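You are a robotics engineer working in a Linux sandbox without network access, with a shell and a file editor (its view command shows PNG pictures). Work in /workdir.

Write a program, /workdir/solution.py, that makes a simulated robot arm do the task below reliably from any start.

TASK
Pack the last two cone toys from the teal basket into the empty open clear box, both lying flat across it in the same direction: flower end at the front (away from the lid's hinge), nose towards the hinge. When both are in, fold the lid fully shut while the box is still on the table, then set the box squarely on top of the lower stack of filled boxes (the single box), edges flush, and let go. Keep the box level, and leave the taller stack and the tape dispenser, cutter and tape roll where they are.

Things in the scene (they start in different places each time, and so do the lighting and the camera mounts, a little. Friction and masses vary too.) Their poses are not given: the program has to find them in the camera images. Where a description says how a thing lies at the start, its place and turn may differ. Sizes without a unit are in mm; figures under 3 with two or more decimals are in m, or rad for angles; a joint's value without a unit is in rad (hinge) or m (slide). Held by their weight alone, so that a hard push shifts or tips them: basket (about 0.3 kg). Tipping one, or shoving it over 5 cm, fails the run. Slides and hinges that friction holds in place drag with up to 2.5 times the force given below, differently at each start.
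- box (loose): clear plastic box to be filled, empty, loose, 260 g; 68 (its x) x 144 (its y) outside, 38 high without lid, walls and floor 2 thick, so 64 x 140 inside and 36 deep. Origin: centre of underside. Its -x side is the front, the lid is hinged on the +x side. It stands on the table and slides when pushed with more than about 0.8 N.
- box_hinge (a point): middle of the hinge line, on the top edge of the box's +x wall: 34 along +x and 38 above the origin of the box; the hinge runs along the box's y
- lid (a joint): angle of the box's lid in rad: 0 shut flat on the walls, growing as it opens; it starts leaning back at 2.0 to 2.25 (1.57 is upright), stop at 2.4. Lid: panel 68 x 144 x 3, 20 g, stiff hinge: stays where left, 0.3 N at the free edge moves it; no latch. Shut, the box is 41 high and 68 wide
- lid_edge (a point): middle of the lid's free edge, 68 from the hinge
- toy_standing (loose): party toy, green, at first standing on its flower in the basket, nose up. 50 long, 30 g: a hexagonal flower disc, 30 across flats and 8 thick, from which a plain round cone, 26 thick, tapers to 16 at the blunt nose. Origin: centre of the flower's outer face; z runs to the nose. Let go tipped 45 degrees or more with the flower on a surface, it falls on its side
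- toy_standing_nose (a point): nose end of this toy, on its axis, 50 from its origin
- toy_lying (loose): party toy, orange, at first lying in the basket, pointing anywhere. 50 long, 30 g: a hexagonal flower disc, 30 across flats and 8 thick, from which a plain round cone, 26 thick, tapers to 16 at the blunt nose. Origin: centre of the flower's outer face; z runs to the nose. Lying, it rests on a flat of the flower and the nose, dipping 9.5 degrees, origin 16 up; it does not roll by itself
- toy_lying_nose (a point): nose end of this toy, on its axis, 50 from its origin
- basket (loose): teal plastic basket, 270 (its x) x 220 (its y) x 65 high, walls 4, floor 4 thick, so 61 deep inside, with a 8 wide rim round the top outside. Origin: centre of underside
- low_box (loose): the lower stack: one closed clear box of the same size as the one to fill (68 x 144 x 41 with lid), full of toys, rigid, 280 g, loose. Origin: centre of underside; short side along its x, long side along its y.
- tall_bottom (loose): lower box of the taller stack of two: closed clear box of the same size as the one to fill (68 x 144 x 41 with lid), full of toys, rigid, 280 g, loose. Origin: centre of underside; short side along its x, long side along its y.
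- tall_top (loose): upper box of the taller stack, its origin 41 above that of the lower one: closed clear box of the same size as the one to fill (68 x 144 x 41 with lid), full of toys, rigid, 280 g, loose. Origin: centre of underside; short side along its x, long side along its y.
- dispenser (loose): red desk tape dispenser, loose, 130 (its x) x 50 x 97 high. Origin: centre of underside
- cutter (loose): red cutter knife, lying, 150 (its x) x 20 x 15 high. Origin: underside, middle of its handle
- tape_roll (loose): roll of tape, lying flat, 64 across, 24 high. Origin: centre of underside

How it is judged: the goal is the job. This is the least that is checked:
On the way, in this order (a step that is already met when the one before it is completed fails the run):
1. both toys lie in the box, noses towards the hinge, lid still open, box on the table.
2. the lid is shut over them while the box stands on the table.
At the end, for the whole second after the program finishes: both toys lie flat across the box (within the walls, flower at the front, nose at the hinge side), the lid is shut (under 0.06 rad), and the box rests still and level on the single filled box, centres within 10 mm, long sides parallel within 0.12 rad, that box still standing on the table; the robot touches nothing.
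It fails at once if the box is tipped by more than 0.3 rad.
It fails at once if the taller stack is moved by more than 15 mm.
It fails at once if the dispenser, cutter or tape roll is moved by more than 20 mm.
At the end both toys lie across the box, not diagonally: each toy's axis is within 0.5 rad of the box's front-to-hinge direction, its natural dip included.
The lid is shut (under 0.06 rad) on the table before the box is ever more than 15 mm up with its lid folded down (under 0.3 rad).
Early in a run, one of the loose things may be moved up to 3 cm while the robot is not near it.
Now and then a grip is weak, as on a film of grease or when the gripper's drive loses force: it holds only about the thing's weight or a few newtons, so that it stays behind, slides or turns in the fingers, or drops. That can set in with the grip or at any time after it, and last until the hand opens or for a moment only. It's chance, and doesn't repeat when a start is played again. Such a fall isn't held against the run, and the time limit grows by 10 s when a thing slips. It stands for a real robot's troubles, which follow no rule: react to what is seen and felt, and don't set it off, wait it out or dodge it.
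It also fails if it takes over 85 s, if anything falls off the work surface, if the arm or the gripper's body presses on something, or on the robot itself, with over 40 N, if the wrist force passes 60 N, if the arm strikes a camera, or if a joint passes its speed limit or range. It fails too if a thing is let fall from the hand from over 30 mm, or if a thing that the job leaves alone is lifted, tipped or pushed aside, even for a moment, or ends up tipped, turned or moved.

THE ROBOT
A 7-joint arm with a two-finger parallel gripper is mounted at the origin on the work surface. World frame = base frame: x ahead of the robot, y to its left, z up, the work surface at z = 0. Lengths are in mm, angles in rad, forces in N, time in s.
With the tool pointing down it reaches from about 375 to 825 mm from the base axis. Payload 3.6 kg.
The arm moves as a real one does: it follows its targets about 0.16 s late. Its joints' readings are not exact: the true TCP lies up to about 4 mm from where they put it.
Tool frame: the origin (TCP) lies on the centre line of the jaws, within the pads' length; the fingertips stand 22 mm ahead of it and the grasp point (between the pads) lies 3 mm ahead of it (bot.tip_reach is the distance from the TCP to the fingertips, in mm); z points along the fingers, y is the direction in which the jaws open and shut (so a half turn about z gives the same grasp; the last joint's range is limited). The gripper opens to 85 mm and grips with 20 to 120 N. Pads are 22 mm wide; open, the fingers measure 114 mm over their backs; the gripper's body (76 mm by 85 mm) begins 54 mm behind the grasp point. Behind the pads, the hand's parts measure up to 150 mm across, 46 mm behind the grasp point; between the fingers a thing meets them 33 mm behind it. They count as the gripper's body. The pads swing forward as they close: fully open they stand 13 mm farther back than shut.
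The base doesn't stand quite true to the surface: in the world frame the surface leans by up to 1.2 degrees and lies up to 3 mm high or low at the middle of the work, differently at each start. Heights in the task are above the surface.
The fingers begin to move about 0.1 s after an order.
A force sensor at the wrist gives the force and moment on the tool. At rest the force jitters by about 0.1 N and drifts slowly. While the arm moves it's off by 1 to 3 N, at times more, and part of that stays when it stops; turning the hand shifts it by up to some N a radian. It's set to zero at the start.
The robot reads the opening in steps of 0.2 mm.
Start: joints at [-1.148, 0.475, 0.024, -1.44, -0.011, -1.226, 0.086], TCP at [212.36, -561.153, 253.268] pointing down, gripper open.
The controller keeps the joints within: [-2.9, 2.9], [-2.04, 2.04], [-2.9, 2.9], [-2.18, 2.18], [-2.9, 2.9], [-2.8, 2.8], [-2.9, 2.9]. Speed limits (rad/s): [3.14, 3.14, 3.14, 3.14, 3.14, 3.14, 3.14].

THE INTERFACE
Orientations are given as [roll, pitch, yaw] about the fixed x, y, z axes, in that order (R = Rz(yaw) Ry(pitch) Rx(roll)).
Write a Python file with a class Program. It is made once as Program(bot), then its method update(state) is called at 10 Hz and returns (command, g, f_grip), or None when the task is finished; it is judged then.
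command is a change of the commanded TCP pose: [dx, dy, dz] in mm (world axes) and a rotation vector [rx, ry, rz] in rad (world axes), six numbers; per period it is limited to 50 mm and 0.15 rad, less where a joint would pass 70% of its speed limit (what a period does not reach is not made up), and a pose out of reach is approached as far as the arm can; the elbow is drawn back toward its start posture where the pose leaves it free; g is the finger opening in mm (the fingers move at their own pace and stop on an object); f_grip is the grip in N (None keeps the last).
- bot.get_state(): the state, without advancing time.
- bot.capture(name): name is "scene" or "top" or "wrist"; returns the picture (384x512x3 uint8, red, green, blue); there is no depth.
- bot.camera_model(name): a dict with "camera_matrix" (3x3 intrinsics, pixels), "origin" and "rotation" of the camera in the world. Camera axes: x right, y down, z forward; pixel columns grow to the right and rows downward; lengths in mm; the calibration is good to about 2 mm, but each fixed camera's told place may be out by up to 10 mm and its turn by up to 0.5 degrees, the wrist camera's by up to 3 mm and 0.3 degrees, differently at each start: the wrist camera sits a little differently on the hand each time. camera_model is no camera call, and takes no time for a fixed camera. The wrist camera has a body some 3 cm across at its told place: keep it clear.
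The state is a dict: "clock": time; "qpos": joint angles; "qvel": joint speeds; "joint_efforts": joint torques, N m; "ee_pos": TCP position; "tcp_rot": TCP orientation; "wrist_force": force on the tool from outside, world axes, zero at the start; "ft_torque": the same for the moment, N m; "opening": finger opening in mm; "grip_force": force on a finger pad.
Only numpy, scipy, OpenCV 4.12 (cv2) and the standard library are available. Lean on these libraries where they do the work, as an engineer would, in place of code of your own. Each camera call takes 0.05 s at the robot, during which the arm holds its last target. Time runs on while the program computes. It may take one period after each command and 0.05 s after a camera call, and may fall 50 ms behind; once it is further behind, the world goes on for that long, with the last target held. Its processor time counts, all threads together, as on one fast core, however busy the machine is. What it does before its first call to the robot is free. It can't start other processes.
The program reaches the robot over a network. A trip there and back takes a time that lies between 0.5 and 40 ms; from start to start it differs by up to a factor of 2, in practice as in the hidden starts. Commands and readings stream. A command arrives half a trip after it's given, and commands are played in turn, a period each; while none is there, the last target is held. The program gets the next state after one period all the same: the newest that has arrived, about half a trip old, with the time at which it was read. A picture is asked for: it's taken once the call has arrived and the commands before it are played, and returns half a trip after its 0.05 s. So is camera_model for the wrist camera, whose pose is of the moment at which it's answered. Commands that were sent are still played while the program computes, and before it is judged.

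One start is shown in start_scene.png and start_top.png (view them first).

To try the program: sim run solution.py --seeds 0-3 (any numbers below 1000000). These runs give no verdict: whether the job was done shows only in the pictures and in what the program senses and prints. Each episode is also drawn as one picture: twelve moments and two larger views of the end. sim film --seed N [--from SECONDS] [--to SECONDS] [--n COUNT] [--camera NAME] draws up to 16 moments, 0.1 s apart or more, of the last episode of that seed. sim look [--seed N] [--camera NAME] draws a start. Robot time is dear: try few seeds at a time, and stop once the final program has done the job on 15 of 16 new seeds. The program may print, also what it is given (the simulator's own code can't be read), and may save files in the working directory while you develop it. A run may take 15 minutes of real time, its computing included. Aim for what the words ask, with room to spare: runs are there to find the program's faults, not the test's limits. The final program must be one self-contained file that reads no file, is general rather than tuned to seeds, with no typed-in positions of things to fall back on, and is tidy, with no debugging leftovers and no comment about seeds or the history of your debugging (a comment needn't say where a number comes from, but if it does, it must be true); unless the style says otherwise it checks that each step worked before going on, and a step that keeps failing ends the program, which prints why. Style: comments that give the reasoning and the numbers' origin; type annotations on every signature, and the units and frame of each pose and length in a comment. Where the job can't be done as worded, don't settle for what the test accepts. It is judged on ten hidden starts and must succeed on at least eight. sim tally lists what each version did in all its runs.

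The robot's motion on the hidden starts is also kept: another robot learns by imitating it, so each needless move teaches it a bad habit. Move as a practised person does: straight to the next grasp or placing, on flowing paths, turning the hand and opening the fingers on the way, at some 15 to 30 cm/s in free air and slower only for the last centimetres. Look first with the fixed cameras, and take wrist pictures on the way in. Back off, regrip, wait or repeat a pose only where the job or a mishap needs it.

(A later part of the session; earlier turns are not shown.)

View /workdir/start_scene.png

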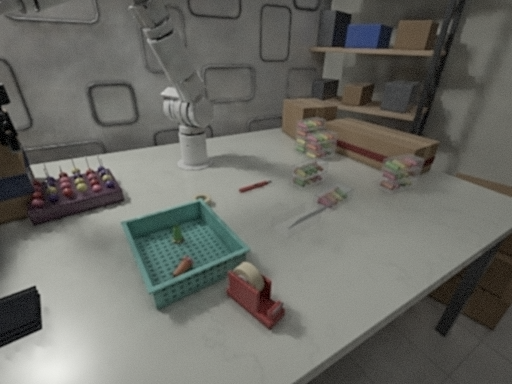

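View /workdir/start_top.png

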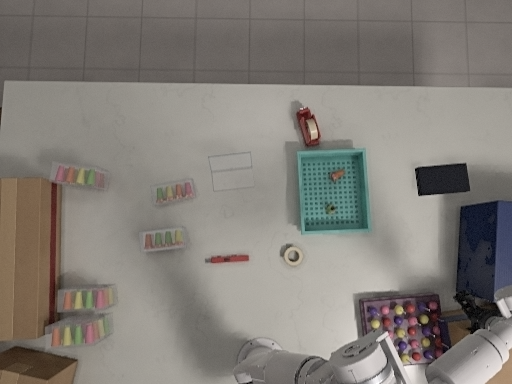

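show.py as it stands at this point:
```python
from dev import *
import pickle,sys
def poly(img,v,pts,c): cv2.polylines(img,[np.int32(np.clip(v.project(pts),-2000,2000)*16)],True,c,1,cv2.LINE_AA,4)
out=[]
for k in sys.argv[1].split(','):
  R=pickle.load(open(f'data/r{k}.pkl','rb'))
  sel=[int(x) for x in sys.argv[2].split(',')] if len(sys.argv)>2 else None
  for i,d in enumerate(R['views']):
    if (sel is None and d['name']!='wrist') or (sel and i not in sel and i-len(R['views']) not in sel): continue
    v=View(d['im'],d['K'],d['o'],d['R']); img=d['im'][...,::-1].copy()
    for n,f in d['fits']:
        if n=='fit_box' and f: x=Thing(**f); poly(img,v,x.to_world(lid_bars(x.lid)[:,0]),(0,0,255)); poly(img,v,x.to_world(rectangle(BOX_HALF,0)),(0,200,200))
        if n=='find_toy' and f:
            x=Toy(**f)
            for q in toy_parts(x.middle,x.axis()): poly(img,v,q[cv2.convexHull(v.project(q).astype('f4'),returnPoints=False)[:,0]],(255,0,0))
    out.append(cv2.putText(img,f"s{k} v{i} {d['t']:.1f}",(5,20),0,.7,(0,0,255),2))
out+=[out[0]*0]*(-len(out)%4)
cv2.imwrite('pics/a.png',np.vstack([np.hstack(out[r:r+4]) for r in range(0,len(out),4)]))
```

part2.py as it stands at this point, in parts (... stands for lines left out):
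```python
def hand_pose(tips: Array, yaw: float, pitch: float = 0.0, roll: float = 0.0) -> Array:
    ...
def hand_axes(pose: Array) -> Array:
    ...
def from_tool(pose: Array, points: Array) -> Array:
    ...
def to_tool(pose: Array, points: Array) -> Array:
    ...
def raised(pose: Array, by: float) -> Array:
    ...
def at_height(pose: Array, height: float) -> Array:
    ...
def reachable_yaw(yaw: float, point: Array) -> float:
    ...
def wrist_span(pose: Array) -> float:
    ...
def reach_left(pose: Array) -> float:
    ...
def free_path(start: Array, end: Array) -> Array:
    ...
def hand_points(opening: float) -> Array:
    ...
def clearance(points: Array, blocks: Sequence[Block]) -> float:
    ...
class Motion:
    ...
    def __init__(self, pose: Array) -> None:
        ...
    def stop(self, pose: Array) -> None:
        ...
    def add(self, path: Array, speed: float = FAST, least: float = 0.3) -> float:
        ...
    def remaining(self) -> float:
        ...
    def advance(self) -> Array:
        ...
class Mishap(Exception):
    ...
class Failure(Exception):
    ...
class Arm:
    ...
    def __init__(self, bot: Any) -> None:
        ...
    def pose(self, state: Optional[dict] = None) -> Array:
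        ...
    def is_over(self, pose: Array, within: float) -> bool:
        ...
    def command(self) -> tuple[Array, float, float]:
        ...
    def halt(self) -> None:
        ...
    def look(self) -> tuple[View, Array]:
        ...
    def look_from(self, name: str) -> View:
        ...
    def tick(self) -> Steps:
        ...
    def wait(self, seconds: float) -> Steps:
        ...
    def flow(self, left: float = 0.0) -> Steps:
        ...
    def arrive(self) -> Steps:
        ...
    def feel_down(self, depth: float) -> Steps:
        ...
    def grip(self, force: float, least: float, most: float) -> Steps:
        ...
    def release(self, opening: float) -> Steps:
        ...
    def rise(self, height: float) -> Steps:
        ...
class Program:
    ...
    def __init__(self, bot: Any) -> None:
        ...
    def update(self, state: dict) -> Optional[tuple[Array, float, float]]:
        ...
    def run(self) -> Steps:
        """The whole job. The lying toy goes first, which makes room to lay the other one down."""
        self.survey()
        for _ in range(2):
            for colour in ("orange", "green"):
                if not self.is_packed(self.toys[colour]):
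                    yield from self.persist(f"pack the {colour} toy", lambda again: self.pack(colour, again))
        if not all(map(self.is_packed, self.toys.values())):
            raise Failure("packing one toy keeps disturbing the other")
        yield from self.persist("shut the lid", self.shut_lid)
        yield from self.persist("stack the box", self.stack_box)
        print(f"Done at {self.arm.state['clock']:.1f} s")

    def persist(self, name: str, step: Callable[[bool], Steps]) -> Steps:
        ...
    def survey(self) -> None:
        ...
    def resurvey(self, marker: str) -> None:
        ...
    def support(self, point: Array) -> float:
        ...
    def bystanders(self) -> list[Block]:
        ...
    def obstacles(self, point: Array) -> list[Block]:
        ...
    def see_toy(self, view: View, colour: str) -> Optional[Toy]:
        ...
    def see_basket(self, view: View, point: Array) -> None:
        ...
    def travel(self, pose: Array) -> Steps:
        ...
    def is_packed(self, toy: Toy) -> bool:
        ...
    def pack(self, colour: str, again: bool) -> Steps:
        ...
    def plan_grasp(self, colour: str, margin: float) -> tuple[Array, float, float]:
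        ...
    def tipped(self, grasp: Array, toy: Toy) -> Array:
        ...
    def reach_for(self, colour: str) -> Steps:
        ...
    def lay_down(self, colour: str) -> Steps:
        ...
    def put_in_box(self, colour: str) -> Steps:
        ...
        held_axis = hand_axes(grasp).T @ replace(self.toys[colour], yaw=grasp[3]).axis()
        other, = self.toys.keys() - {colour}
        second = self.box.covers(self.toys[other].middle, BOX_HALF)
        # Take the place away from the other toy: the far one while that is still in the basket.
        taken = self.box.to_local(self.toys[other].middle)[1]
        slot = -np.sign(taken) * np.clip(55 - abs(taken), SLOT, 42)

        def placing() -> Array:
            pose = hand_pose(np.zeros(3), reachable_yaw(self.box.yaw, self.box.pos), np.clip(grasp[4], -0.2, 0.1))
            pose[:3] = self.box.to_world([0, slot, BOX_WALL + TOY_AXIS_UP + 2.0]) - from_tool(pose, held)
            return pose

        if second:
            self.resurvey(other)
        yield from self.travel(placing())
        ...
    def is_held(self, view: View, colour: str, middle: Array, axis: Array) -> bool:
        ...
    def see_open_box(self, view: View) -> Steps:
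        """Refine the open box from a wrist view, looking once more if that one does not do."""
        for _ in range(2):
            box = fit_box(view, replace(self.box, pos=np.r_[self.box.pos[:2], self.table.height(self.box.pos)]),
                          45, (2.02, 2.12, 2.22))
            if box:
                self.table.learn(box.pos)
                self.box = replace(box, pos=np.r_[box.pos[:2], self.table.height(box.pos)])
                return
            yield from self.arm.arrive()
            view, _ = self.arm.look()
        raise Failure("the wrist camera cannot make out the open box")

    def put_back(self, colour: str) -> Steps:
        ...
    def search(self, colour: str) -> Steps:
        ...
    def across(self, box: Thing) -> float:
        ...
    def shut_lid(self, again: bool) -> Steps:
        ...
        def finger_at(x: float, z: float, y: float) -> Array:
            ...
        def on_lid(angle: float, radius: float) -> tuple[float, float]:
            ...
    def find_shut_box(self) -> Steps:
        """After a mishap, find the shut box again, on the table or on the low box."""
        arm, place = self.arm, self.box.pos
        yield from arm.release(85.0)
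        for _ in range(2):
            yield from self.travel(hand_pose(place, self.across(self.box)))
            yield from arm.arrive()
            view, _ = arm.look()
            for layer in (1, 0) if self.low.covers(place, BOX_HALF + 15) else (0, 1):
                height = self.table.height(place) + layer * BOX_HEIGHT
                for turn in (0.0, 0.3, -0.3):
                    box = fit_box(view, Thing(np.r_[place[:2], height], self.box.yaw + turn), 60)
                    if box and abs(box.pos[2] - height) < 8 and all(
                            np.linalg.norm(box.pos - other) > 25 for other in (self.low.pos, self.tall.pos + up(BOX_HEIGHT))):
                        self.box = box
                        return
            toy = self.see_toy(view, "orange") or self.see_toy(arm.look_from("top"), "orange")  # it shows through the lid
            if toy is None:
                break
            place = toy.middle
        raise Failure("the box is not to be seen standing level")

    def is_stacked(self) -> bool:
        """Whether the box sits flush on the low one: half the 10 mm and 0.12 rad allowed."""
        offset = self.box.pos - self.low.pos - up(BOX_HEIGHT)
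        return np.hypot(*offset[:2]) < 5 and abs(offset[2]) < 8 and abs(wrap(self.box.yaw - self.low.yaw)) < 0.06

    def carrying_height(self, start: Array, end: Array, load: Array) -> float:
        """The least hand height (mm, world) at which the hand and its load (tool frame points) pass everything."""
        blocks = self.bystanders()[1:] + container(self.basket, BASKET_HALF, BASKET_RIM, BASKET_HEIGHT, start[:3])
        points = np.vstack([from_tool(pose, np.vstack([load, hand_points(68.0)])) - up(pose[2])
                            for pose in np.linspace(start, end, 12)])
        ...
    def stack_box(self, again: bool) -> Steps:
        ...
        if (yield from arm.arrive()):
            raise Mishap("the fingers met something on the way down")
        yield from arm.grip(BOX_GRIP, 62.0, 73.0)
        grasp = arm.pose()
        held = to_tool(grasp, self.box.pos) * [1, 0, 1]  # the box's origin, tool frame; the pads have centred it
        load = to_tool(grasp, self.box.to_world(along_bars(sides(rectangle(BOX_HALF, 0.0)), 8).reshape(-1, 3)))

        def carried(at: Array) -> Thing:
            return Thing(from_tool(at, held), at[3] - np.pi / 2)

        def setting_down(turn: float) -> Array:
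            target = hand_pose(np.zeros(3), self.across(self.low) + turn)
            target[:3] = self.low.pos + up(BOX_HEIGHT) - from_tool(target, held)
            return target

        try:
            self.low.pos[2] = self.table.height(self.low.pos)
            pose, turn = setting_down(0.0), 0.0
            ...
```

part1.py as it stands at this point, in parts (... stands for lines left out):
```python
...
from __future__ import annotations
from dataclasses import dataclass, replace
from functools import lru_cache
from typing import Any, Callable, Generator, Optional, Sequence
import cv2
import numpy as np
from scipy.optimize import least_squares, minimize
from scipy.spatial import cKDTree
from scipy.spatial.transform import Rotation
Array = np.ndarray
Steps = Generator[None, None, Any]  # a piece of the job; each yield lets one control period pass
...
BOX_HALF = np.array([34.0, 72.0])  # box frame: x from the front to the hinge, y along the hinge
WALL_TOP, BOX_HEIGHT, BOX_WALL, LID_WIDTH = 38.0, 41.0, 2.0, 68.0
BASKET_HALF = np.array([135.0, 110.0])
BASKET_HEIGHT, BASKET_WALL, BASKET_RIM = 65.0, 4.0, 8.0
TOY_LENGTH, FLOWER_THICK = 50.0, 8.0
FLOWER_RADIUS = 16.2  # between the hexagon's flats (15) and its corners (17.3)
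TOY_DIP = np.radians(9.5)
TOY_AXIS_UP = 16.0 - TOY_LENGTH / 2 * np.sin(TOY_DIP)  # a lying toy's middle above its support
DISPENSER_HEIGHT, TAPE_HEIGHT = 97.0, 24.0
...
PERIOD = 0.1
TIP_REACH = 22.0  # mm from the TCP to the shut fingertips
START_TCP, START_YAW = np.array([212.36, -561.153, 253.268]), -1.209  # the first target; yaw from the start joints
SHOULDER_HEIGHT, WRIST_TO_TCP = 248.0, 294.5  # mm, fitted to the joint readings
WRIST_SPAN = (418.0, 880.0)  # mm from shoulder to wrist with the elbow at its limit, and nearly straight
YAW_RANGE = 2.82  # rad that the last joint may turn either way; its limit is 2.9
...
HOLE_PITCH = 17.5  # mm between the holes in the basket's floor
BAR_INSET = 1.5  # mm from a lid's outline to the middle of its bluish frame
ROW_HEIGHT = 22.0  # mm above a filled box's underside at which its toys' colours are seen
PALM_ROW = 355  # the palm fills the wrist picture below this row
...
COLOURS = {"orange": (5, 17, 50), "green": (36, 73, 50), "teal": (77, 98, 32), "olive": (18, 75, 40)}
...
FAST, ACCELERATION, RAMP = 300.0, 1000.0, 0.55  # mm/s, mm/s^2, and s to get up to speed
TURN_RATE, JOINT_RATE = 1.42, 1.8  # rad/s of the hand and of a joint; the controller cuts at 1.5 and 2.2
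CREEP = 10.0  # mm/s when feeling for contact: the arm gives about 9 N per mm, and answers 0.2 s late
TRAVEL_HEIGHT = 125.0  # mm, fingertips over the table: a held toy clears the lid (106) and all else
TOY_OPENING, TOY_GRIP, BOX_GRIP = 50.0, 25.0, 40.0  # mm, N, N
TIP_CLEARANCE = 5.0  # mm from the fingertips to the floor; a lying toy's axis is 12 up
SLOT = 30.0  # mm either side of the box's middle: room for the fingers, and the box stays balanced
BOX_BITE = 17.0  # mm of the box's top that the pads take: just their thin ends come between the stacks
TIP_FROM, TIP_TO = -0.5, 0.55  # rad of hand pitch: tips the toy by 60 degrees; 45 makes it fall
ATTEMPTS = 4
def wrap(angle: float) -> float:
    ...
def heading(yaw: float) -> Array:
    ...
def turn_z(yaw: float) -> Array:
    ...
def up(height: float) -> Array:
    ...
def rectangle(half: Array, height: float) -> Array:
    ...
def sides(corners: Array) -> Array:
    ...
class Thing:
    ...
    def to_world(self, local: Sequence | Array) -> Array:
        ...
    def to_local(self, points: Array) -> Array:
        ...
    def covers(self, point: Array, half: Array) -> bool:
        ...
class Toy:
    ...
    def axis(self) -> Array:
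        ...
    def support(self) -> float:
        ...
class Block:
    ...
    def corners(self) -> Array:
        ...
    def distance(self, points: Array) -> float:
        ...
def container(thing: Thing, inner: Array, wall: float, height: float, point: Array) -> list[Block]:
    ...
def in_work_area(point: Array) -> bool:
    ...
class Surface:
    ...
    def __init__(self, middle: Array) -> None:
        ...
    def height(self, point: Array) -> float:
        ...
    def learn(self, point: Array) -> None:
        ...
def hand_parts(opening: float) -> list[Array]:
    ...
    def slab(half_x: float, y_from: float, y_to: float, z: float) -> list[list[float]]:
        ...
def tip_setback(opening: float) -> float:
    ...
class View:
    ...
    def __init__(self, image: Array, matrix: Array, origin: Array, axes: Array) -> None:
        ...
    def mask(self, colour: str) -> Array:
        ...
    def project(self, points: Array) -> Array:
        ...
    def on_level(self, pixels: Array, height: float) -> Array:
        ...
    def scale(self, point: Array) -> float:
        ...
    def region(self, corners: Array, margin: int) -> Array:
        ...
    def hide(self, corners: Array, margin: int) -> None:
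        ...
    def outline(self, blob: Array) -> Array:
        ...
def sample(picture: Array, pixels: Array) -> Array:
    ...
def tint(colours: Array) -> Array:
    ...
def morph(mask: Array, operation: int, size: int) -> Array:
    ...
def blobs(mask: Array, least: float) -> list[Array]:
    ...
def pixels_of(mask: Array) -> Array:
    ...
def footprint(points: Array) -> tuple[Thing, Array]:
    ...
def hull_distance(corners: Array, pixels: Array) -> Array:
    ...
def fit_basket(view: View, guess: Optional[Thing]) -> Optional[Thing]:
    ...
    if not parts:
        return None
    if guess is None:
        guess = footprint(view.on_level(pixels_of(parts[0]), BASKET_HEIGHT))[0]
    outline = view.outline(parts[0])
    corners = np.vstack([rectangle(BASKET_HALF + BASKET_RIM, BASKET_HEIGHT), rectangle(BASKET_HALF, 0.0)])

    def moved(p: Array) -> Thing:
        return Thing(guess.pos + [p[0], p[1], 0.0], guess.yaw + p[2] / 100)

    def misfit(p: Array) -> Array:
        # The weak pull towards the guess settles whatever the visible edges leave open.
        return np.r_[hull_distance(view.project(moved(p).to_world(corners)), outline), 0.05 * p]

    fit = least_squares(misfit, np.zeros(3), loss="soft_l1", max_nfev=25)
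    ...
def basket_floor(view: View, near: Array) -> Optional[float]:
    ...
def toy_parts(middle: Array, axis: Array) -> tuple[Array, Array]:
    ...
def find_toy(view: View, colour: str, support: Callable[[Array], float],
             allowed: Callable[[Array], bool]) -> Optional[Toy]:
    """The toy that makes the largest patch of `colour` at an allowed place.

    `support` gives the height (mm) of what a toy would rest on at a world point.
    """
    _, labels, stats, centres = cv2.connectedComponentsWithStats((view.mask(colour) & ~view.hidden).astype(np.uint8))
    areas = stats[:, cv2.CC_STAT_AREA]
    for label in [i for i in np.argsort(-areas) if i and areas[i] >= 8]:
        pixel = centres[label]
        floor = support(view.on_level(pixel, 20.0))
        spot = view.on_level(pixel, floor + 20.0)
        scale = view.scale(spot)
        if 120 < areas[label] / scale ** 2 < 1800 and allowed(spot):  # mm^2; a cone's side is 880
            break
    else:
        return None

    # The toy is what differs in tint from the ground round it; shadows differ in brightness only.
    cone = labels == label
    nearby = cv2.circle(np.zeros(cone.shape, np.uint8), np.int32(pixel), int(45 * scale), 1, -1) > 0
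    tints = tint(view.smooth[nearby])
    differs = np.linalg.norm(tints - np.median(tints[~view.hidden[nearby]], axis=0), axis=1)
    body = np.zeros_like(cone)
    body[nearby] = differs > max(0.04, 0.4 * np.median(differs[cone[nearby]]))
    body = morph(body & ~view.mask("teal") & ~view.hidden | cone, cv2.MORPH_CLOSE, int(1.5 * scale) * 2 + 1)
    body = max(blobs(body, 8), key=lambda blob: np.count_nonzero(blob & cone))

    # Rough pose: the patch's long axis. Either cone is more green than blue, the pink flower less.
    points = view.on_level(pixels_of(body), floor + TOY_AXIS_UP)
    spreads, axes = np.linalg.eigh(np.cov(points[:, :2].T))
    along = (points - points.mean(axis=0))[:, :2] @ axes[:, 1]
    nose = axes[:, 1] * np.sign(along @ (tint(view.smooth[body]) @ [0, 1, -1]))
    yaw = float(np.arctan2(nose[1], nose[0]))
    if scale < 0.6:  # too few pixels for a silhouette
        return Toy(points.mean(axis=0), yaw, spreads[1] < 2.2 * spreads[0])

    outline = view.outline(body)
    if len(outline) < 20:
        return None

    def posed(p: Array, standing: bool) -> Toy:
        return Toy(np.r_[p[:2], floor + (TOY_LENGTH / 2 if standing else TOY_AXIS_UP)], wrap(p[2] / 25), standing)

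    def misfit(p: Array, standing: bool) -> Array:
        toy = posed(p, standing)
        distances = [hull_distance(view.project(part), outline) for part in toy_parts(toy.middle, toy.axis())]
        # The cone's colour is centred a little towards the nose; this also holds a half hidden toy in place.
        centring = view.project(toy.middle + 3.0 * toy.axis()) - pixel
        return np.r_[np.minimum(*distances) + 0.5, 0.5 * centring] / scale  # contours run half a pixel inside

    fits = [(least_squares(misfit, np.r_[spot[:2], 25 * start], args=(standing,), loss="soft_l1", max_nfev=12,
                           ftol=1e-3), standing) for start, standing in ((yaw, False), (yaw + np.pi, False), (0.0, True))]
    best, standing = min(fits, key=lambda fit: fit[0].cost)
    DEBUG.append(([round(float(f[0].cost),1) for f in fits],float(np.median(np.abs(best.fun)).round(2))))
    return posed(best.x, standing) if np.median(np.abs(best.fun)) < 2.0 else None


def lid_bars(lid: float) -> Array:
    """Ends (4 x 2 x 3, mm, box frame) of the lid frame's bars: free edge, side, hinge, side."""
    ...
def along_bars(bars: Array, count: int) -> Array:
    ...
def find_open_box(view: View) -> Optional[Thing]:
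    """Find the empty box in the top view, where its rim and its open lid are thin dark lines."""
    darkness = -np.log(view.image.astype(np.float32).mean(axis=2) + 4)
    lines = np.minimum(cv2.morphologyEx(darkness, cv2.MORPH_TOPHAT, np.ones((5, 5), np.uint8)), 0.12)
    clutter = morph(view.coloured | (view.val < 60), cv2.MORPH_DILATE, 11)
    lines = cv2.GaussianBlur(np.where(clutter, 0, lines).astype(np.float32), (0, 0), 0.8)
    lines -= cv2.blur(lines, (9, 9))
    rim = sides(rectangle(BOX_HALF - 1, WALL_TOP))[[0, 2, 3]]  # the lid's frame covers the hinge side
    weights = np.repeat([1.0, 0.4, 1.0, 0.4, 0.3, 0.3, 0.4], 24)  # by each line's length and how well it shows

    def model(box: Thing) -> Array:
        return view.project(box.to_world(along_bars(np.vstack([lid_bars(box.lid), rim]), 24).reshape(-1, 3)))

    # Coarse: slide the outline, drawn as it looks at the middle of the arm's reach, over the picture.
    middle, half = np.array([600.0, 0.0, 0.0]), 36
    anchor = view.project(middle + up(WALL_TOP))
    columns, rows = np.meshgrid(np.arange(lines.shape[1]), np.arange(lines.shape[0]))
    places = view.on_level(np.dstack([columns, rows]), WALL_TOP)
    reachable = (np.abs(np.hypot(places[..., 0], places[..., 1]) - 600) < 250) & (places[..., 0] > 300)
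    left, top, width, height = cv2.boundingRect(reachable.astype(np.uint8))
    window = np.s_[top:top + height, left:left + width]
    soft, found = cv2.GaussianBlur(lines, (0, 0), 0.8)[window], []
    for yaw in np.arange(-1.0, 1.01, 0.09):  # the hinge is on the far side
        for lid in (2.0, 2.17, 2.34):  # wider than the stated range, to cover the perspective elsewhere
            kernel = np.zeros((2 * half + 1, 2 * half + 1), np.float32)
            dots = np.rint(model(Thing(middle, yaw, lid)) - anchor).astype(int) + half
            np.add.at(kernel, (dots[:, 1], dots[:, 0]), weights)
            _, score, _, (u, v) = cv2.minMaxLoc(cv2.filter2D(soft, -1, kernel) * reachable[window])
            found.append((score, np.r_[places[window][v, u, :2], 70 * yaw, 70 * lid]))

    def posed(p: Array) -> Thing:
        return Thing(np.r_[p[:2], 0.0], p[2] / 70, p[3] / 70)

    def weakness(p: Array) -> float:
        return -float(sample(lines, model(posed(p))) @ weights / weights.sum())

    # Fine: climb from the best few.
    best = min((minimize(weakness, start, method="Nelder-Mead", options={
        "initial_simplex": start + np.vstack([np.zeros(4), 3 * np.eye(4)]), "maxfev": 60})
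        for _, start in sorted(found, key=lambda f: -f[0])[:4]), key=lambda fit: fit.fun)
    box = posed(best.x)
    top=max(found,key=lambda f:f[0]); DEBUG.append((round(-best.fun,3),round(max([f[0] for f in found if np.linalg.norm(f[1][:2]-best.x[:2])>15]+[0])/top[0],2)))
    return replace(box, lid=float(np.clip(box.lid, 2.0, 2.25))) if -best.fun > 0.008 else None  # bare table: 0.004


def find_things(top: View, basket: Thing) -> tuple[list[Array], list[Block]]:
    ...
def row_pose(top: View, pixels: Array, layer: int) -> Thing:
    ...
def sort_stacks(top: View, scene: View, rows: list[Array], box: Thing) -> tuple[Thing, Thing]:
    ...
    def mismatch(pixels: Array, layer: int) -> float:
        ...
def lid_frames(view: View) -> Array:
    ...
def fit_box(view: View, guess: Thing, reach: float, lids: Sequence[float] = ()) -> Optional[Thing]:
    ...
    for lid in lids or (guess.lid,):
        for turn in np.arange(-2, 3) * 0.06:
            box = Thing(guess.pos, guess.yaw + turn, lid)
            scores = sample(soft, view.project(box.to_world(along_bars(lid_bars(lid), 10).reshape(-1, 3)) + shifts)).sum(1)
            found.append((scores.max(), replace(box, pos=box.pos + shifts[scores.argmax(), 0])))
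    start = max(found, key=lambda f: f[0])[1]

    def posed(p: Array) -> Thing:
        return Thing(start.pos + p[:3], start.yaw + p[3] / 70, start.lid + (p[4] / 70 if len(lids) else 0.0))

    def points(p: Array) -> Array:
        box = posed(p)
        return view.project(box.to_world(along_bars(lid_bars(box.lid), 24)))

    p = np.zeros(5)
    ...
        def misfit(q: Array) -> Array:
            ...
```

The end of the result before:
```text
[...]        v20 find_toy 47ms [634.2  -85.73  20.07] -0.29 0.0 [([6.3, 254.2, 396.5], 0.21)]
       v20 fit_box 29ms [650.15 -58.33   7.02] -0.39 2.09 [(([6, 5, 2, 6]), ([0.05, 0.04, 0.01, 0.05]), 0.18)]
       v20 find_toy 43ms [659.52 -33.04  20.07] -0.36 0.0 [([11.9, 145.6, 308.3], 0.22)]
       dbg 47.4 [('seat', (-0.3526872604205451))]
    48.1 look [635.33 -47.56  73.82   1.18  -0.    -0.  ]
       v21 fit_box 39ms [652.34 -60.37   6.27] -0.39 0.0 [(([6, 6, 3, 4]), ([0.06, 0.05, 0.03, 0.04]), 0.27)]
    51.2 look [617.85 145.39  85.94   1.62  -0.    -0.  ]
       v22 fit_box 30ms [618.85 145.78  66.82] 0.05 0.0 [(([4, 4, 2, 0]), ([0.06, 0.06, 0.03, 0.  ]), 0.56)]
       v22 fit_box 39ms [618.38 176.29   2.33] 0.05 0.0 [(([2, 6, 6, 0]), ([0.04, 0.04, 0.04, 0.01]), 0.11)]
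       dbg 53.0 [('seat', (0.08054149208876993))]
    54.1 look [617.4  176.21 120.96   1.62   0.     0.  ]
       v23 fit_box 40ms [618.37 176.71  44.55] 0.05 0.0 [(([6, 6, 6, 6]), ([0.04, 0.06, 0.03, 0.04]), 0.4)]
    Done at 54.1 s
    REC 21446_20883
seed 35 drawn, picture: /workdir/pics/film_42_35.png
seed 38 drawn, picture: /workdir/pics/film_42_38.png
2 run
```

```bash
cd /workdir; python3 show.py 35 0,12,13,14,15,16,-2,-1
```

View /workdir/pics/a.png

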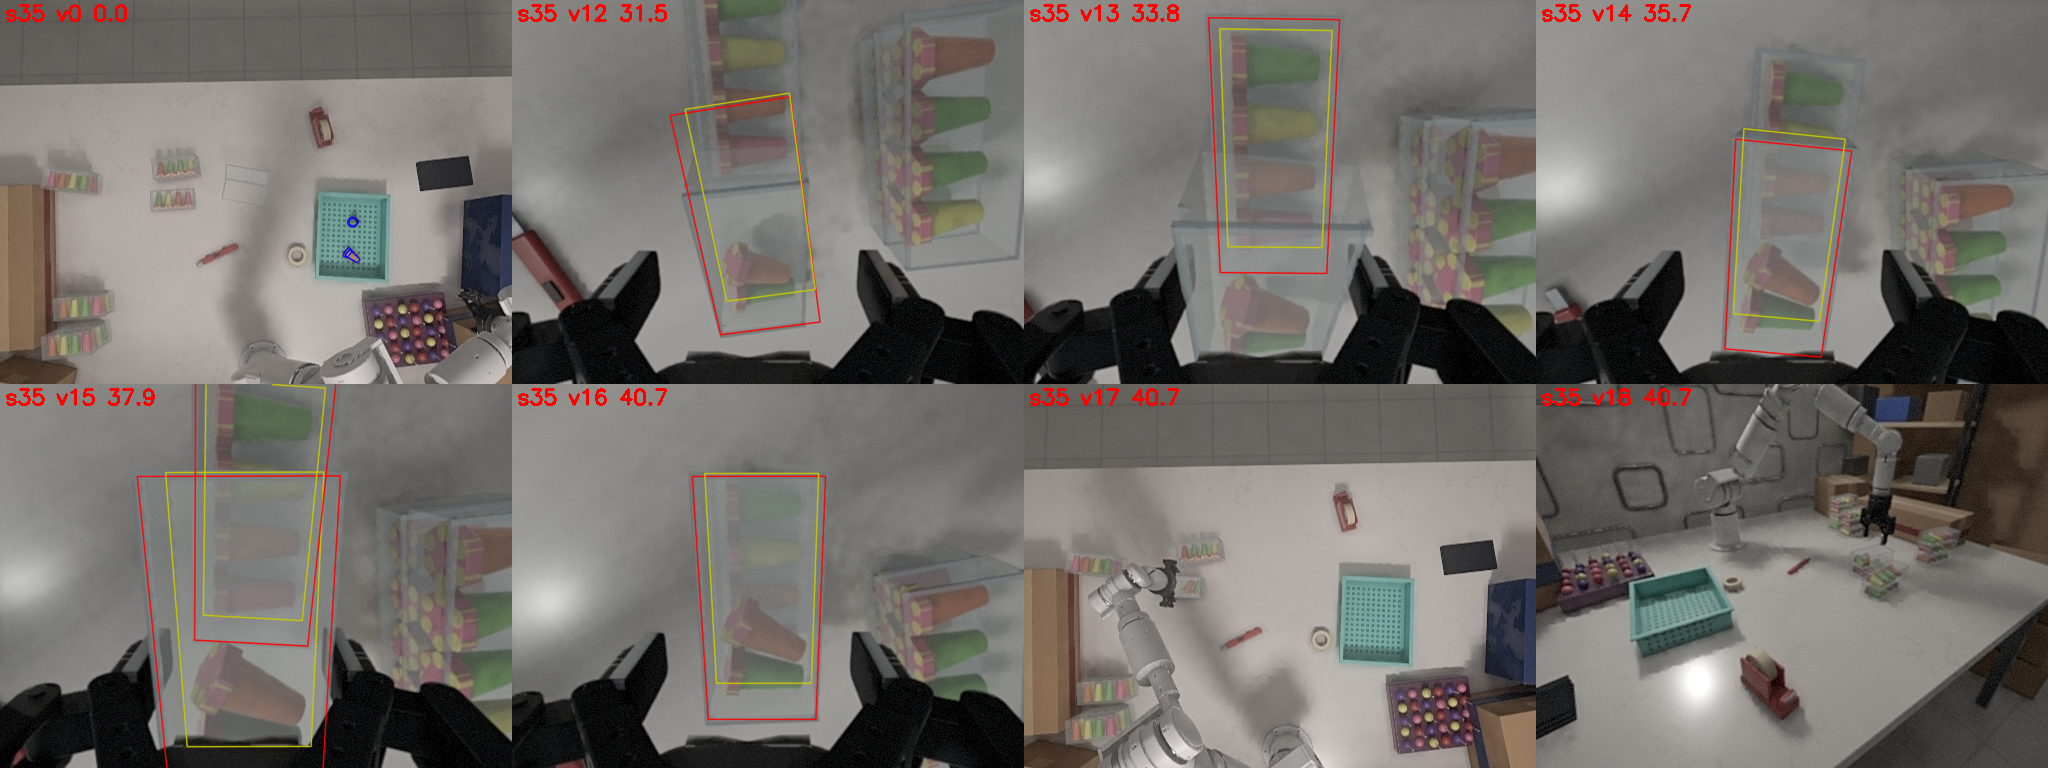

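```bash
cd /workdir; python3 - <<'P'
def edit(f,pairs):
    s=open(f).read()
    for a,b in pairs:
        assert s.count(a)==1,(s.count(a),a)
        s=s.replace(a,b)
    open(f,'w').write(s)
edit('part2.py',[
('''        for _ in range(2):
            box = fit_box(view, replace(self.box, pos=np.r_[self.box.pos[:2], self.table.height(self.box.pos)]),
                          45, (2.02, 2.12, 2.22))
''','''        for reach in (45, 75):  # mm: the top camera's error, and the 30 that the box may have been moved
            guess = replace(self.box, pos=np.r_[self.box.pos[:2], self.table.height(self.box.pos)])
            box = fit_box(view, guess, reach, (2.02, 2.12, 2.22))
'''),
('''        print(f"Done at {self.arm.state['clock']:.1f} s")
''','''        off_centre, _, askew = self.stacking_error()
        print(f"Done at {self.arm.state['clock']:.1f} s: the box looks {off_centre:.1f} mm and {askew:.3f} rad off flush")
'''),
('''    def is_stacked(self) -> bool:
        """Whether the box sits flush on the low one: half the 10 mm and 0.12 rad allowed."""
        offset = self.box.pos - self.low.pos - up(BOX_HEIGHT)
        return np.hypot(*offset[:2]) < 5 and abs(offset[2]) < 8 and abs(wrap(self.box.yaw - self.low.yaw)) < 0.06
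''','''    def stacking_error(self) -> Array:
        """How far the box is from sitting flush on the low one: sideways (mm), in height (mm) and in yaw (rad)."""
        offset = self.box.pos - self.low.pos - up(BOX_HEIGHT)
        return np.abs([np.hypot(*offset[:2]), offset[2], wrap(self.box.yaw - self.low.yaw)])

    def is_stacked(self) -> bool:
        """Whether the box sits on the low one, within half the 10 mm and 0.12 rad allowed."""
        return bool(np.all(self.stacking_error() < [5.0, 8.0, 0.06]))
'''),
])
edit('part1.py',[("  # bare table: 0.004","  # a box gives twice that or more")])
P
cat part1.py part2.py > dev.py; cat t6.py | head -30; python3 t6.py | tail -70 | cut -c1-120 | head -12
cat > build.py <<'P'
s=open('part1.py').read()+open('part2.py').read()
s=s.replace("DEBUG=[]\n","\n")
open('solution.py','w').write(''.join(l for l in s.splitlines(True) if 'DEBUG' not in l))
P
python3 build.py; awk 'length>120{print FILENAME":"FNR": "length}' solution.py; python3 -m pyflakes solution.py 2>&1 | head
```

```text
from dev import *
import pickle,time,glob
np.set_printoptions(suppress=True,linewidth=200,precision=0)
def poly(img,v,pts,c,f,o=(0,0)): cv2.polylines(img,[np.int32(((v.project(pts)+.5-o)*f-.5)*16)],True,c,1,cv2.LINE_AA,4)
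out=[]
for k in ['r4']+list(range(66)):
    m=pickle.load(open(f'data/s{4 if k=="r4" else min(k,17)}.pkl','rb')); c=m['top_m']
    im=pickle.load(open('data/r4.pkl','rb'))['views'][0]['im'] if k=='r4' else m['top'][0] if k<18 else cv2.imread(f'data/top_{k}.png')[...,::-1].copy()
    t=View(im,c['camera_matrix'],c['origin'],Rotation.from_euler('xyz',c['rotation']).as_matrix())
    t0=time.process_time(); box=find_open_box(t); t1=time.process_time(); b=fit_basket(t,None);rows,desk=find_things(t,b)
    toys=[find_toy(t,c,lambda p:4.,lambda p:b.covers(p,BASKET_HALF)) for c in('orange',)];toys.append(find_toy(t,'olive',lambda p:4.,lambda p:b.covers(p,BASKET_HALF-20) and np.linalg.norm(p-toys[0].middle)>35))
    print(k,int(1000*(t1-t0)),DEBUG[-1][2],len(rows),sorted(int(np.linalg.norm(t.on_level(r.mean(0),41)-box.pos)) for r in rows),[int(x.height) for x in desk],[x and int(np.hypot(*x.middle[:2])) for x in toys])
    if k=='r4' or k>=26:
        f=1.0;o=(110,80);img=im[80:310,110:410,::-1].copy(); poly(img,t,box.to_world(lid_bars(box.lid)[:,0]),(0,0,255),f,o)
        for r in rows: poly(img,t,row_pose(t,r,0).to_world(rectangle(BOX_HALF,41)),(0,255,0),f,o)
        for d in desk: poly(img,t,d.corners()[4:],(255,0,0),f,o)
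        out.append(img)
out+=[out[0]*0]*(-len(out)%6)
cv2.imwrite('pics/a.png',np.vstack([np.hstack(out[r:r+6]) for r in range(0,len(out),6)]))
R=pickle.load(open('data/r6.pkl','rb'));d=R['views'][0];b=fit_basket(View(d['im'],d['K'],d['o'],d['R']),None);b.pos[2]=6;print(b,DEBUG[-1])
for i in(2,5,6):
    d=R['views'][i];v=View(d['im'],d['K'],d['o'],d['R']);v.hidden=d['hidden'];b=fit_basket(v,b) or b;print(b,DEBUG[-1])
0 556 0.3 2 [202, 237] [97, 97, 24] [514, 429]
1 530 0.3 2 [192, 306] [97, 97, 24] [528, 430]
2 530 0.3 2 [234, 344] [97, 97, 24] [592, 492]
3 529 0.3 2 [309, 412] [97, 97, 24, 24] [637, 527]
4 524 0.6 2 [288, 366] [97, 97, 24] [661, 530]
5 533 0.3 2 [200, 253] [97, 97, 24, 24] [486, 582]
6 534 0.4 2 [262, 350] [97, 24] [453, 570]
7 555 0.5 2 [185, 286] [97, 97, 24] [620, 514]
8 537 0.5 2 [248, 267] [97, 97, 24] [568, 658]
9 543 0.3 2 [363, 404] [97, 97, 24] [604, 718]
10 533 0.3 2 [285, 291] [97, 97, 24] [647, 513]
11 529 0.5 2 [260, 301] [97, 97, 24] [606, 676]
solution.py:158: 126
solution.py:401: 122
solution.py:462: 128
solution.py:505: 124
solution.py:520: 123
solution.py:538: 123
solution.py:679: 122
solution.py:878: 122
solution.py:1010: 126
solution.py:1266: 126
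solution.py:1269: 122
solution.py:1325: 124
solution.py:1332: 121
```

```bash
cd /workdir; sed 's/DEBUG\[-1\]\[2\],len(rows)/"SC",[d for d in DEBUG if len(d)==2][-1][0],len(rows)/' t6.py > t6b.py; sed -i 's/t1=time.process_time();/t1=time.process_time();print("score %.3f"%DEBUG[-1][0]);/' t6b.py; python3 t6b.py 2>&1 | grep score | sort | sed -n '1,3p;$p'; awk 'length>120{print FNR": "$0}' solution.py
```

```text
score 0.021
score 0.021
score 0.028
score 0.049
158:     return [Block(Thing(thing.to_world(np.r_[side * (inner + 10), 0.0]), thing.yaw), np.where(side, 10.0, inner + 20), height)
401:                            ftol=1e-3), standing) for start, standing in ((yaw, False), (yaw + np.pi, False), (0.0, True))]
462:     return replace(box, lid=float(np.clip(box.lid, 2.0, 2.25))) if -best.fun > 0.008 else None  # a box gives twice that or more
505:         return -float(np.max(np.sum(there * here, axis=(1, 2)) / np.linalg.norm(there, axis=(1, 2)) / np.linalg.norm(here)))
520:     ground = cv2.dilate(np.where(other, np.float32(-1), cv2.erode(np.where(other, np.float32(1), bluish), kernel)), kernel)
538:             scores = sample(soft, view.project(box.to_world(along_bars(lid_bars(lid), 10).reshape(-1, 3)) + shifts)).sum(1)
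679:         poses = np.column_stack([np.interp(np.cumsum(speeds) / speeds.sum() * marks[-1], marks, part) for part in path.T])
878:         print(f"Done at {self.arm.state['clock']:.1f} s: the box looks {off_centre:.1f} mm and {askew:.3f} rad off flush")
1010:                 options.append((abs(pose[3] - now) + 0.5 * abs(pose[3] - self.box.yaw), [pose, tipped, regrasp], TOY_OPENING))
1266:                             np.linalg.norm(box.pos - other) > 25 for other in (self.low.pos, self.tall.pos + up(BOX_HEIGHT))):
1269:             toy = self.see_toy(view, "orange") or self.see_toy(arm.look_from("top"), "orange")  # it shows through the lid
1325:                 arm.motion.add(free_path(arm.motion.goal, np.r_[pose[:2] - short * heading(pose[3])[:2], height, pose[3:]]))
1332:                 low = fit_box(view, self.low, 36)  # both lids are measured in one picture, so the camera's errors cancel
```

```bash
cd /workdir; python3 t6b.py 2>&1 | grep -c score; python3 - <<'P'
def edit(f,pairs):
    s=open(f).read()
    for a,b in pairs:
        assert s.count(a)==1,(s.count(a),a)
        s=s.replace(a,b)
    open(f,'w').write(s)
edit('part1.py',[
('''    return [Block(Thing(thing.to_world(np.r_[side * (inner + 10), 0.0]), thing.yaw), np.where(side, 10.0, inner + 20), height)
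            for side in''','''    return [Block(Thing(thing.to_world(np.r_[side * (inner + 10), 0.0]), thing.yaw),
                  np.where(side, 10.0, inner + 20), height)
            for side in'''),
('''    fits = [(least_squares(misfit, np.r_[spot[:2], 25 * start], args=(standing,), loss="soft_l1", max_nfev=12,
                           ftol=1e-3), standing) for start, standing in ((yaw, False), (yaw + np.pi, False), (0.0, True))]
''','''    fits = [(least_squares(misfit, np.r_[spot[:2], 25 * start], args=(standing,),
                           loss="soft_l1", max_nfev=12, ftol=1e-3), standing)
            for start, standing in ((yaw, False), (yaw + np.pi, False), (0.0, True))]
'''),
('''    return replace(box, lid=float(np.clip(box.lid, 2.0, 2.25))) if -best.fun > 0.008 else None  # a box gives twice that or more
''','''    if -best.fun < 0.008:  # a box's lines give 0.02 or more
        return None
    return replace(box, lid=float(np.clip(box.lid, 2.0, 2.25)))
'''),
('''        return -float(np.max(np.sum(there * here, axis=(1, 2)) / np.linalg.norm(there, axis=(1, 2)) / np.linalg.norm(here)))
''','''        correlation = np.sum(there * here, axis=(1, 2)) / np.linalg.norm(there, axis=(1, 2)) / np.linalg.norm(here)
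        return -float(correlation.max())
'''),
('''    ground = cv2.dilate(np.where(other, np.float32(-1), cv2.erode(np.where(other, np.float32(1), bluish), kernel)), kernel)
''','''    lowest = cv2.erode(np.where(other, np.float32(1), bluish), kernel)
    ground = cv2.dilate(np.where(other, np.float32(-1), lowest), kernel)
'''),
('''            scores = sample(soft, view.project(box.to_world(along_bars(lid_bars(lid), 10).reshape(-1, 3)) + shifts)).sum(1)
''','''            frame = box.to_world(along_bars(lid_bars(lid), 10).reshape(-1, 3))
            scores = sample(soft, view.project(frame + shifts)).sum(axis=1)
'''),
('''    def posed(p: Array, standing: bool) -> Toy:
''','''    def posed(p: Array, standing: bool) -> Toy:
        """The toy for x, y (mm, world) and yaw, the last as mm of arc at its ends so that all three weigh alike."""
'''),
('''    def posed(p: Array) -> Thing:
        return Thing(np.r_[p[:2], 0.0]''','''    def posed(p: Array) -> Thing:
        """The box for x, y (mm, world), yaw and lid angle, the angles as mm of arc at a radius of 70."""
        return Thing(np.r_[p[:2], 0.0]'''),
('''    def posed(p: Array) -> Thing:
        return Thing(start.pos''','''    def posed(p: Array) -> Thing:
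        """The box after a shift (mm, world) and changes of yaw and lid angle (mm of arc at a radius of 70)."""
        return Thing(start.pos'''),
('''    def moved(p: Array) -> Thing:
''','''    def moved(p: Array) -> Thing:
        """The basket after a level shift (mm, world) and a turn (mm of arc at a radius of 100)."""
'''),
])
edit('part2.py',[
('''        poses = np.column_stack([np.interp(np.cumsum(speeds) / speeds.sum() * marks[-1], marks, part) for part in path.T])
''','''        progress = np.cumsum(speeds) / speeds.sum() * marks[-1]
        poses = np.column_stack([np.interp(progress, marks, part) for part in path.T])
'''),
('''s: the box looks {off_centre:.1f} mm and {askew:.3f} rad off flush")''','''s: seen {off_centre:.1f} mm and {askew:.3f} rad off flush")'''),
('''                options.append((abs(pose[3] - now) + 0.5 * abs(pose[3] - self.box.yaw), [pose, tipped, regrasp], TOY_OPENING))
''','''                cost = abs(pose[3] - now) + 0.5 * abs(pose[3] - self.box.yaw)
                options.append((cost, [pose, tipped, regrasp], TOY_OPENING))
'''),
('''                    if box and abs(box.pos[2] - height) < 8 and all(
                            np.linalg.norm(box.pos - other) > 25 for other in (self.low.pos, self.tall.pos + up(BOX_HEIGHT))):
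''','''                    if box and abs(box.pos[2] - height) < 8 and np.linalg.norm(box.pos - others, axis=1).min() > 25:
'''),
('''        arm, place = self.arm, self.box.pos
''','''        arm, place = self.arm, self.box.pos
        others = np.array([self.low.pos, self.tall.pos + up(BOX_HEIGHT)])  # their lids look the same
'''),
('''            toy = self.see_toy(view, "orange") or self.see_toy(arm.look_from("top"), "orange")  # it shows through the lid
''','''            # Its toys show through the lid, even where too little of the frame does.
            toy = self.see_toy(view, "orange") or self.see_toy(arm.look_from("top"), "orange")
'''),
('''                arm.motion.add(free_path(arm.motion.goal, np.r_[pose[:2] - short * heading(pose[3])[:2], height, pose[3:]]))
''','''                stop = at_height(hand_pose(pose[:3] - short * heading(pose[3]), pose[3]), height)
                arm.motion.add(free_path(arm.motion.goal, stop))
'''),
('''# both lids are measured in one picture, so the camera's errors cancel''','''# both lids in one picture, so the camera's errors cancel'''),
('''        def placing() -> Array:
''','''        def placing() -> Array:
            """The hand pose that holds the toy 2 mm above its place."""
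'''),
('''        def carried(at: Array) -> Thing:
''','''        def carried(at: Array) -> Thing:
            """The box when the hand is at the pose `at`."""
'''),
('''        def setting_down(turn: float) -> Array:
''','''        def setting_down(turn: float) -> Array:
            """The hand pose that sets the box on the low one, if the hand is `turn` rad askew on it."""
'''),
])
P
python3 build.py; awk 'length>120{print FNR": "$0}' solution.py
python3 - <<'P'
import ast
t=ast.parse(open('/workdir/solution.py').read())
for n in ast.walk(t):
    if isinstance(n,ast.FunctionDef):
        if n.returns is None or any(a.annotation is None and a.arg!='self' for a in n.args.args): print('unannotated',n.name)
names=[n.id for n in ast.walk(t) if isinstance(n,ast.Name)]+[n.attr for n in ast.walk(t) if isinstance(n,ast.Attribute)]
for n in ast.walk(t):
    if isinstance(n,(ast.FunctionDef,ast.ClassDef)) and n.name not in names: print('unused def',n.name)
    if isinstance(n,(ast.Import,ast.ImportFrom)):
        for a in n.names:
            if (a.asname or a.name) not in names: print('unused import',a.name)
print([x for x in set(names) if x.isupper() and names.count(x)==1])
P
grep -n -i "seed\|debug" solution.py; grep -n -B3 -A3 "^def lid_frames" solution.py; sim run solution.py --seeds 100-103
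```

```text
67
unused import annotations
unused def Program
unused def __init__
unused def __init__
unused def __init__
unused def __init__
unused def __init__
unused def update
['COLOR_RGB2HSV', 'MORPH_ELLIPSE', 'CHAIN_APPROX_NONE', 'COLOR_RGB2LAB', 'INTER_LINEAR', 'RETR_EXTERNAL', 'MORPH_TOPHAT']
516-    return row_pose(top, low, 0), row_pose(top, tall, 1)
517-
518-
519:def lid_frames(view: View) -> Array:
520-    """How much each pixel looks like a lid's frame: a bluish line, which no shadow or clear wall is."""
521-    red, green, blue = cv2.split(np.log(cv2.GaussianBlur(view.image.astype(np.float32), (0, 0), 1.0) + 4))
522-    bluish, greenish = blue - red, green - (red + blue) / 2
seed 100: ran (34.27 s, 0.44 s of it while the program computed)
  peaks (forces smoothed over 0.04 s; joint_speed as a share of its limit): {'wrist_N': 12.75, 'joint_speed': 0.37}
  printed:
    Done at 32.9 s: seen 0.4 mm and 0.005 rad off flush
seed 101: ran (34.91 s, 0.28 s of it while the program computed)
  peaks (forces smoothed over 0.04 s; joint_speed as a share of its limit): {'wrist_N': 12.45, 'joint_speed': 0.44}
  printed:
    Done at 33.5 s: seen 0.9 mm and 0.003 rad off flush
seed 102: ran (33.87 s, 0.33 s of it while the program computed)
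  peaks (forces smoothed over 0.04 s; joint_speed as a share of its limit): {'wrist_N': 11.4, 'joint_speed': 0.46}
  printed:
    Done at 32.5 s: seen 0.2 mm and 0.001 rad off flush
seed 103: ran (34.35 s, 0.33 s of it while the program computed)
  peaks (forces smoothed over 0.04 s; joint_speed as a share of its limit): {'wrist_N': 13.16, 'joint_speed': 0.53}
  printed:
    Done at 33.0 s: seen 0.2 mm and 0.003 rad off flush
seed 100 drawn, picture: /workdir/pics/film_46_100.png
seed 101 drawn, picture: /workdir/pics/film_46_101.png
seed 102 drawn, picture: /workdir/pics/film_46_102.png
seed 103 drawn, picture: /workdir/pics/film_46_103.png
4 run
```

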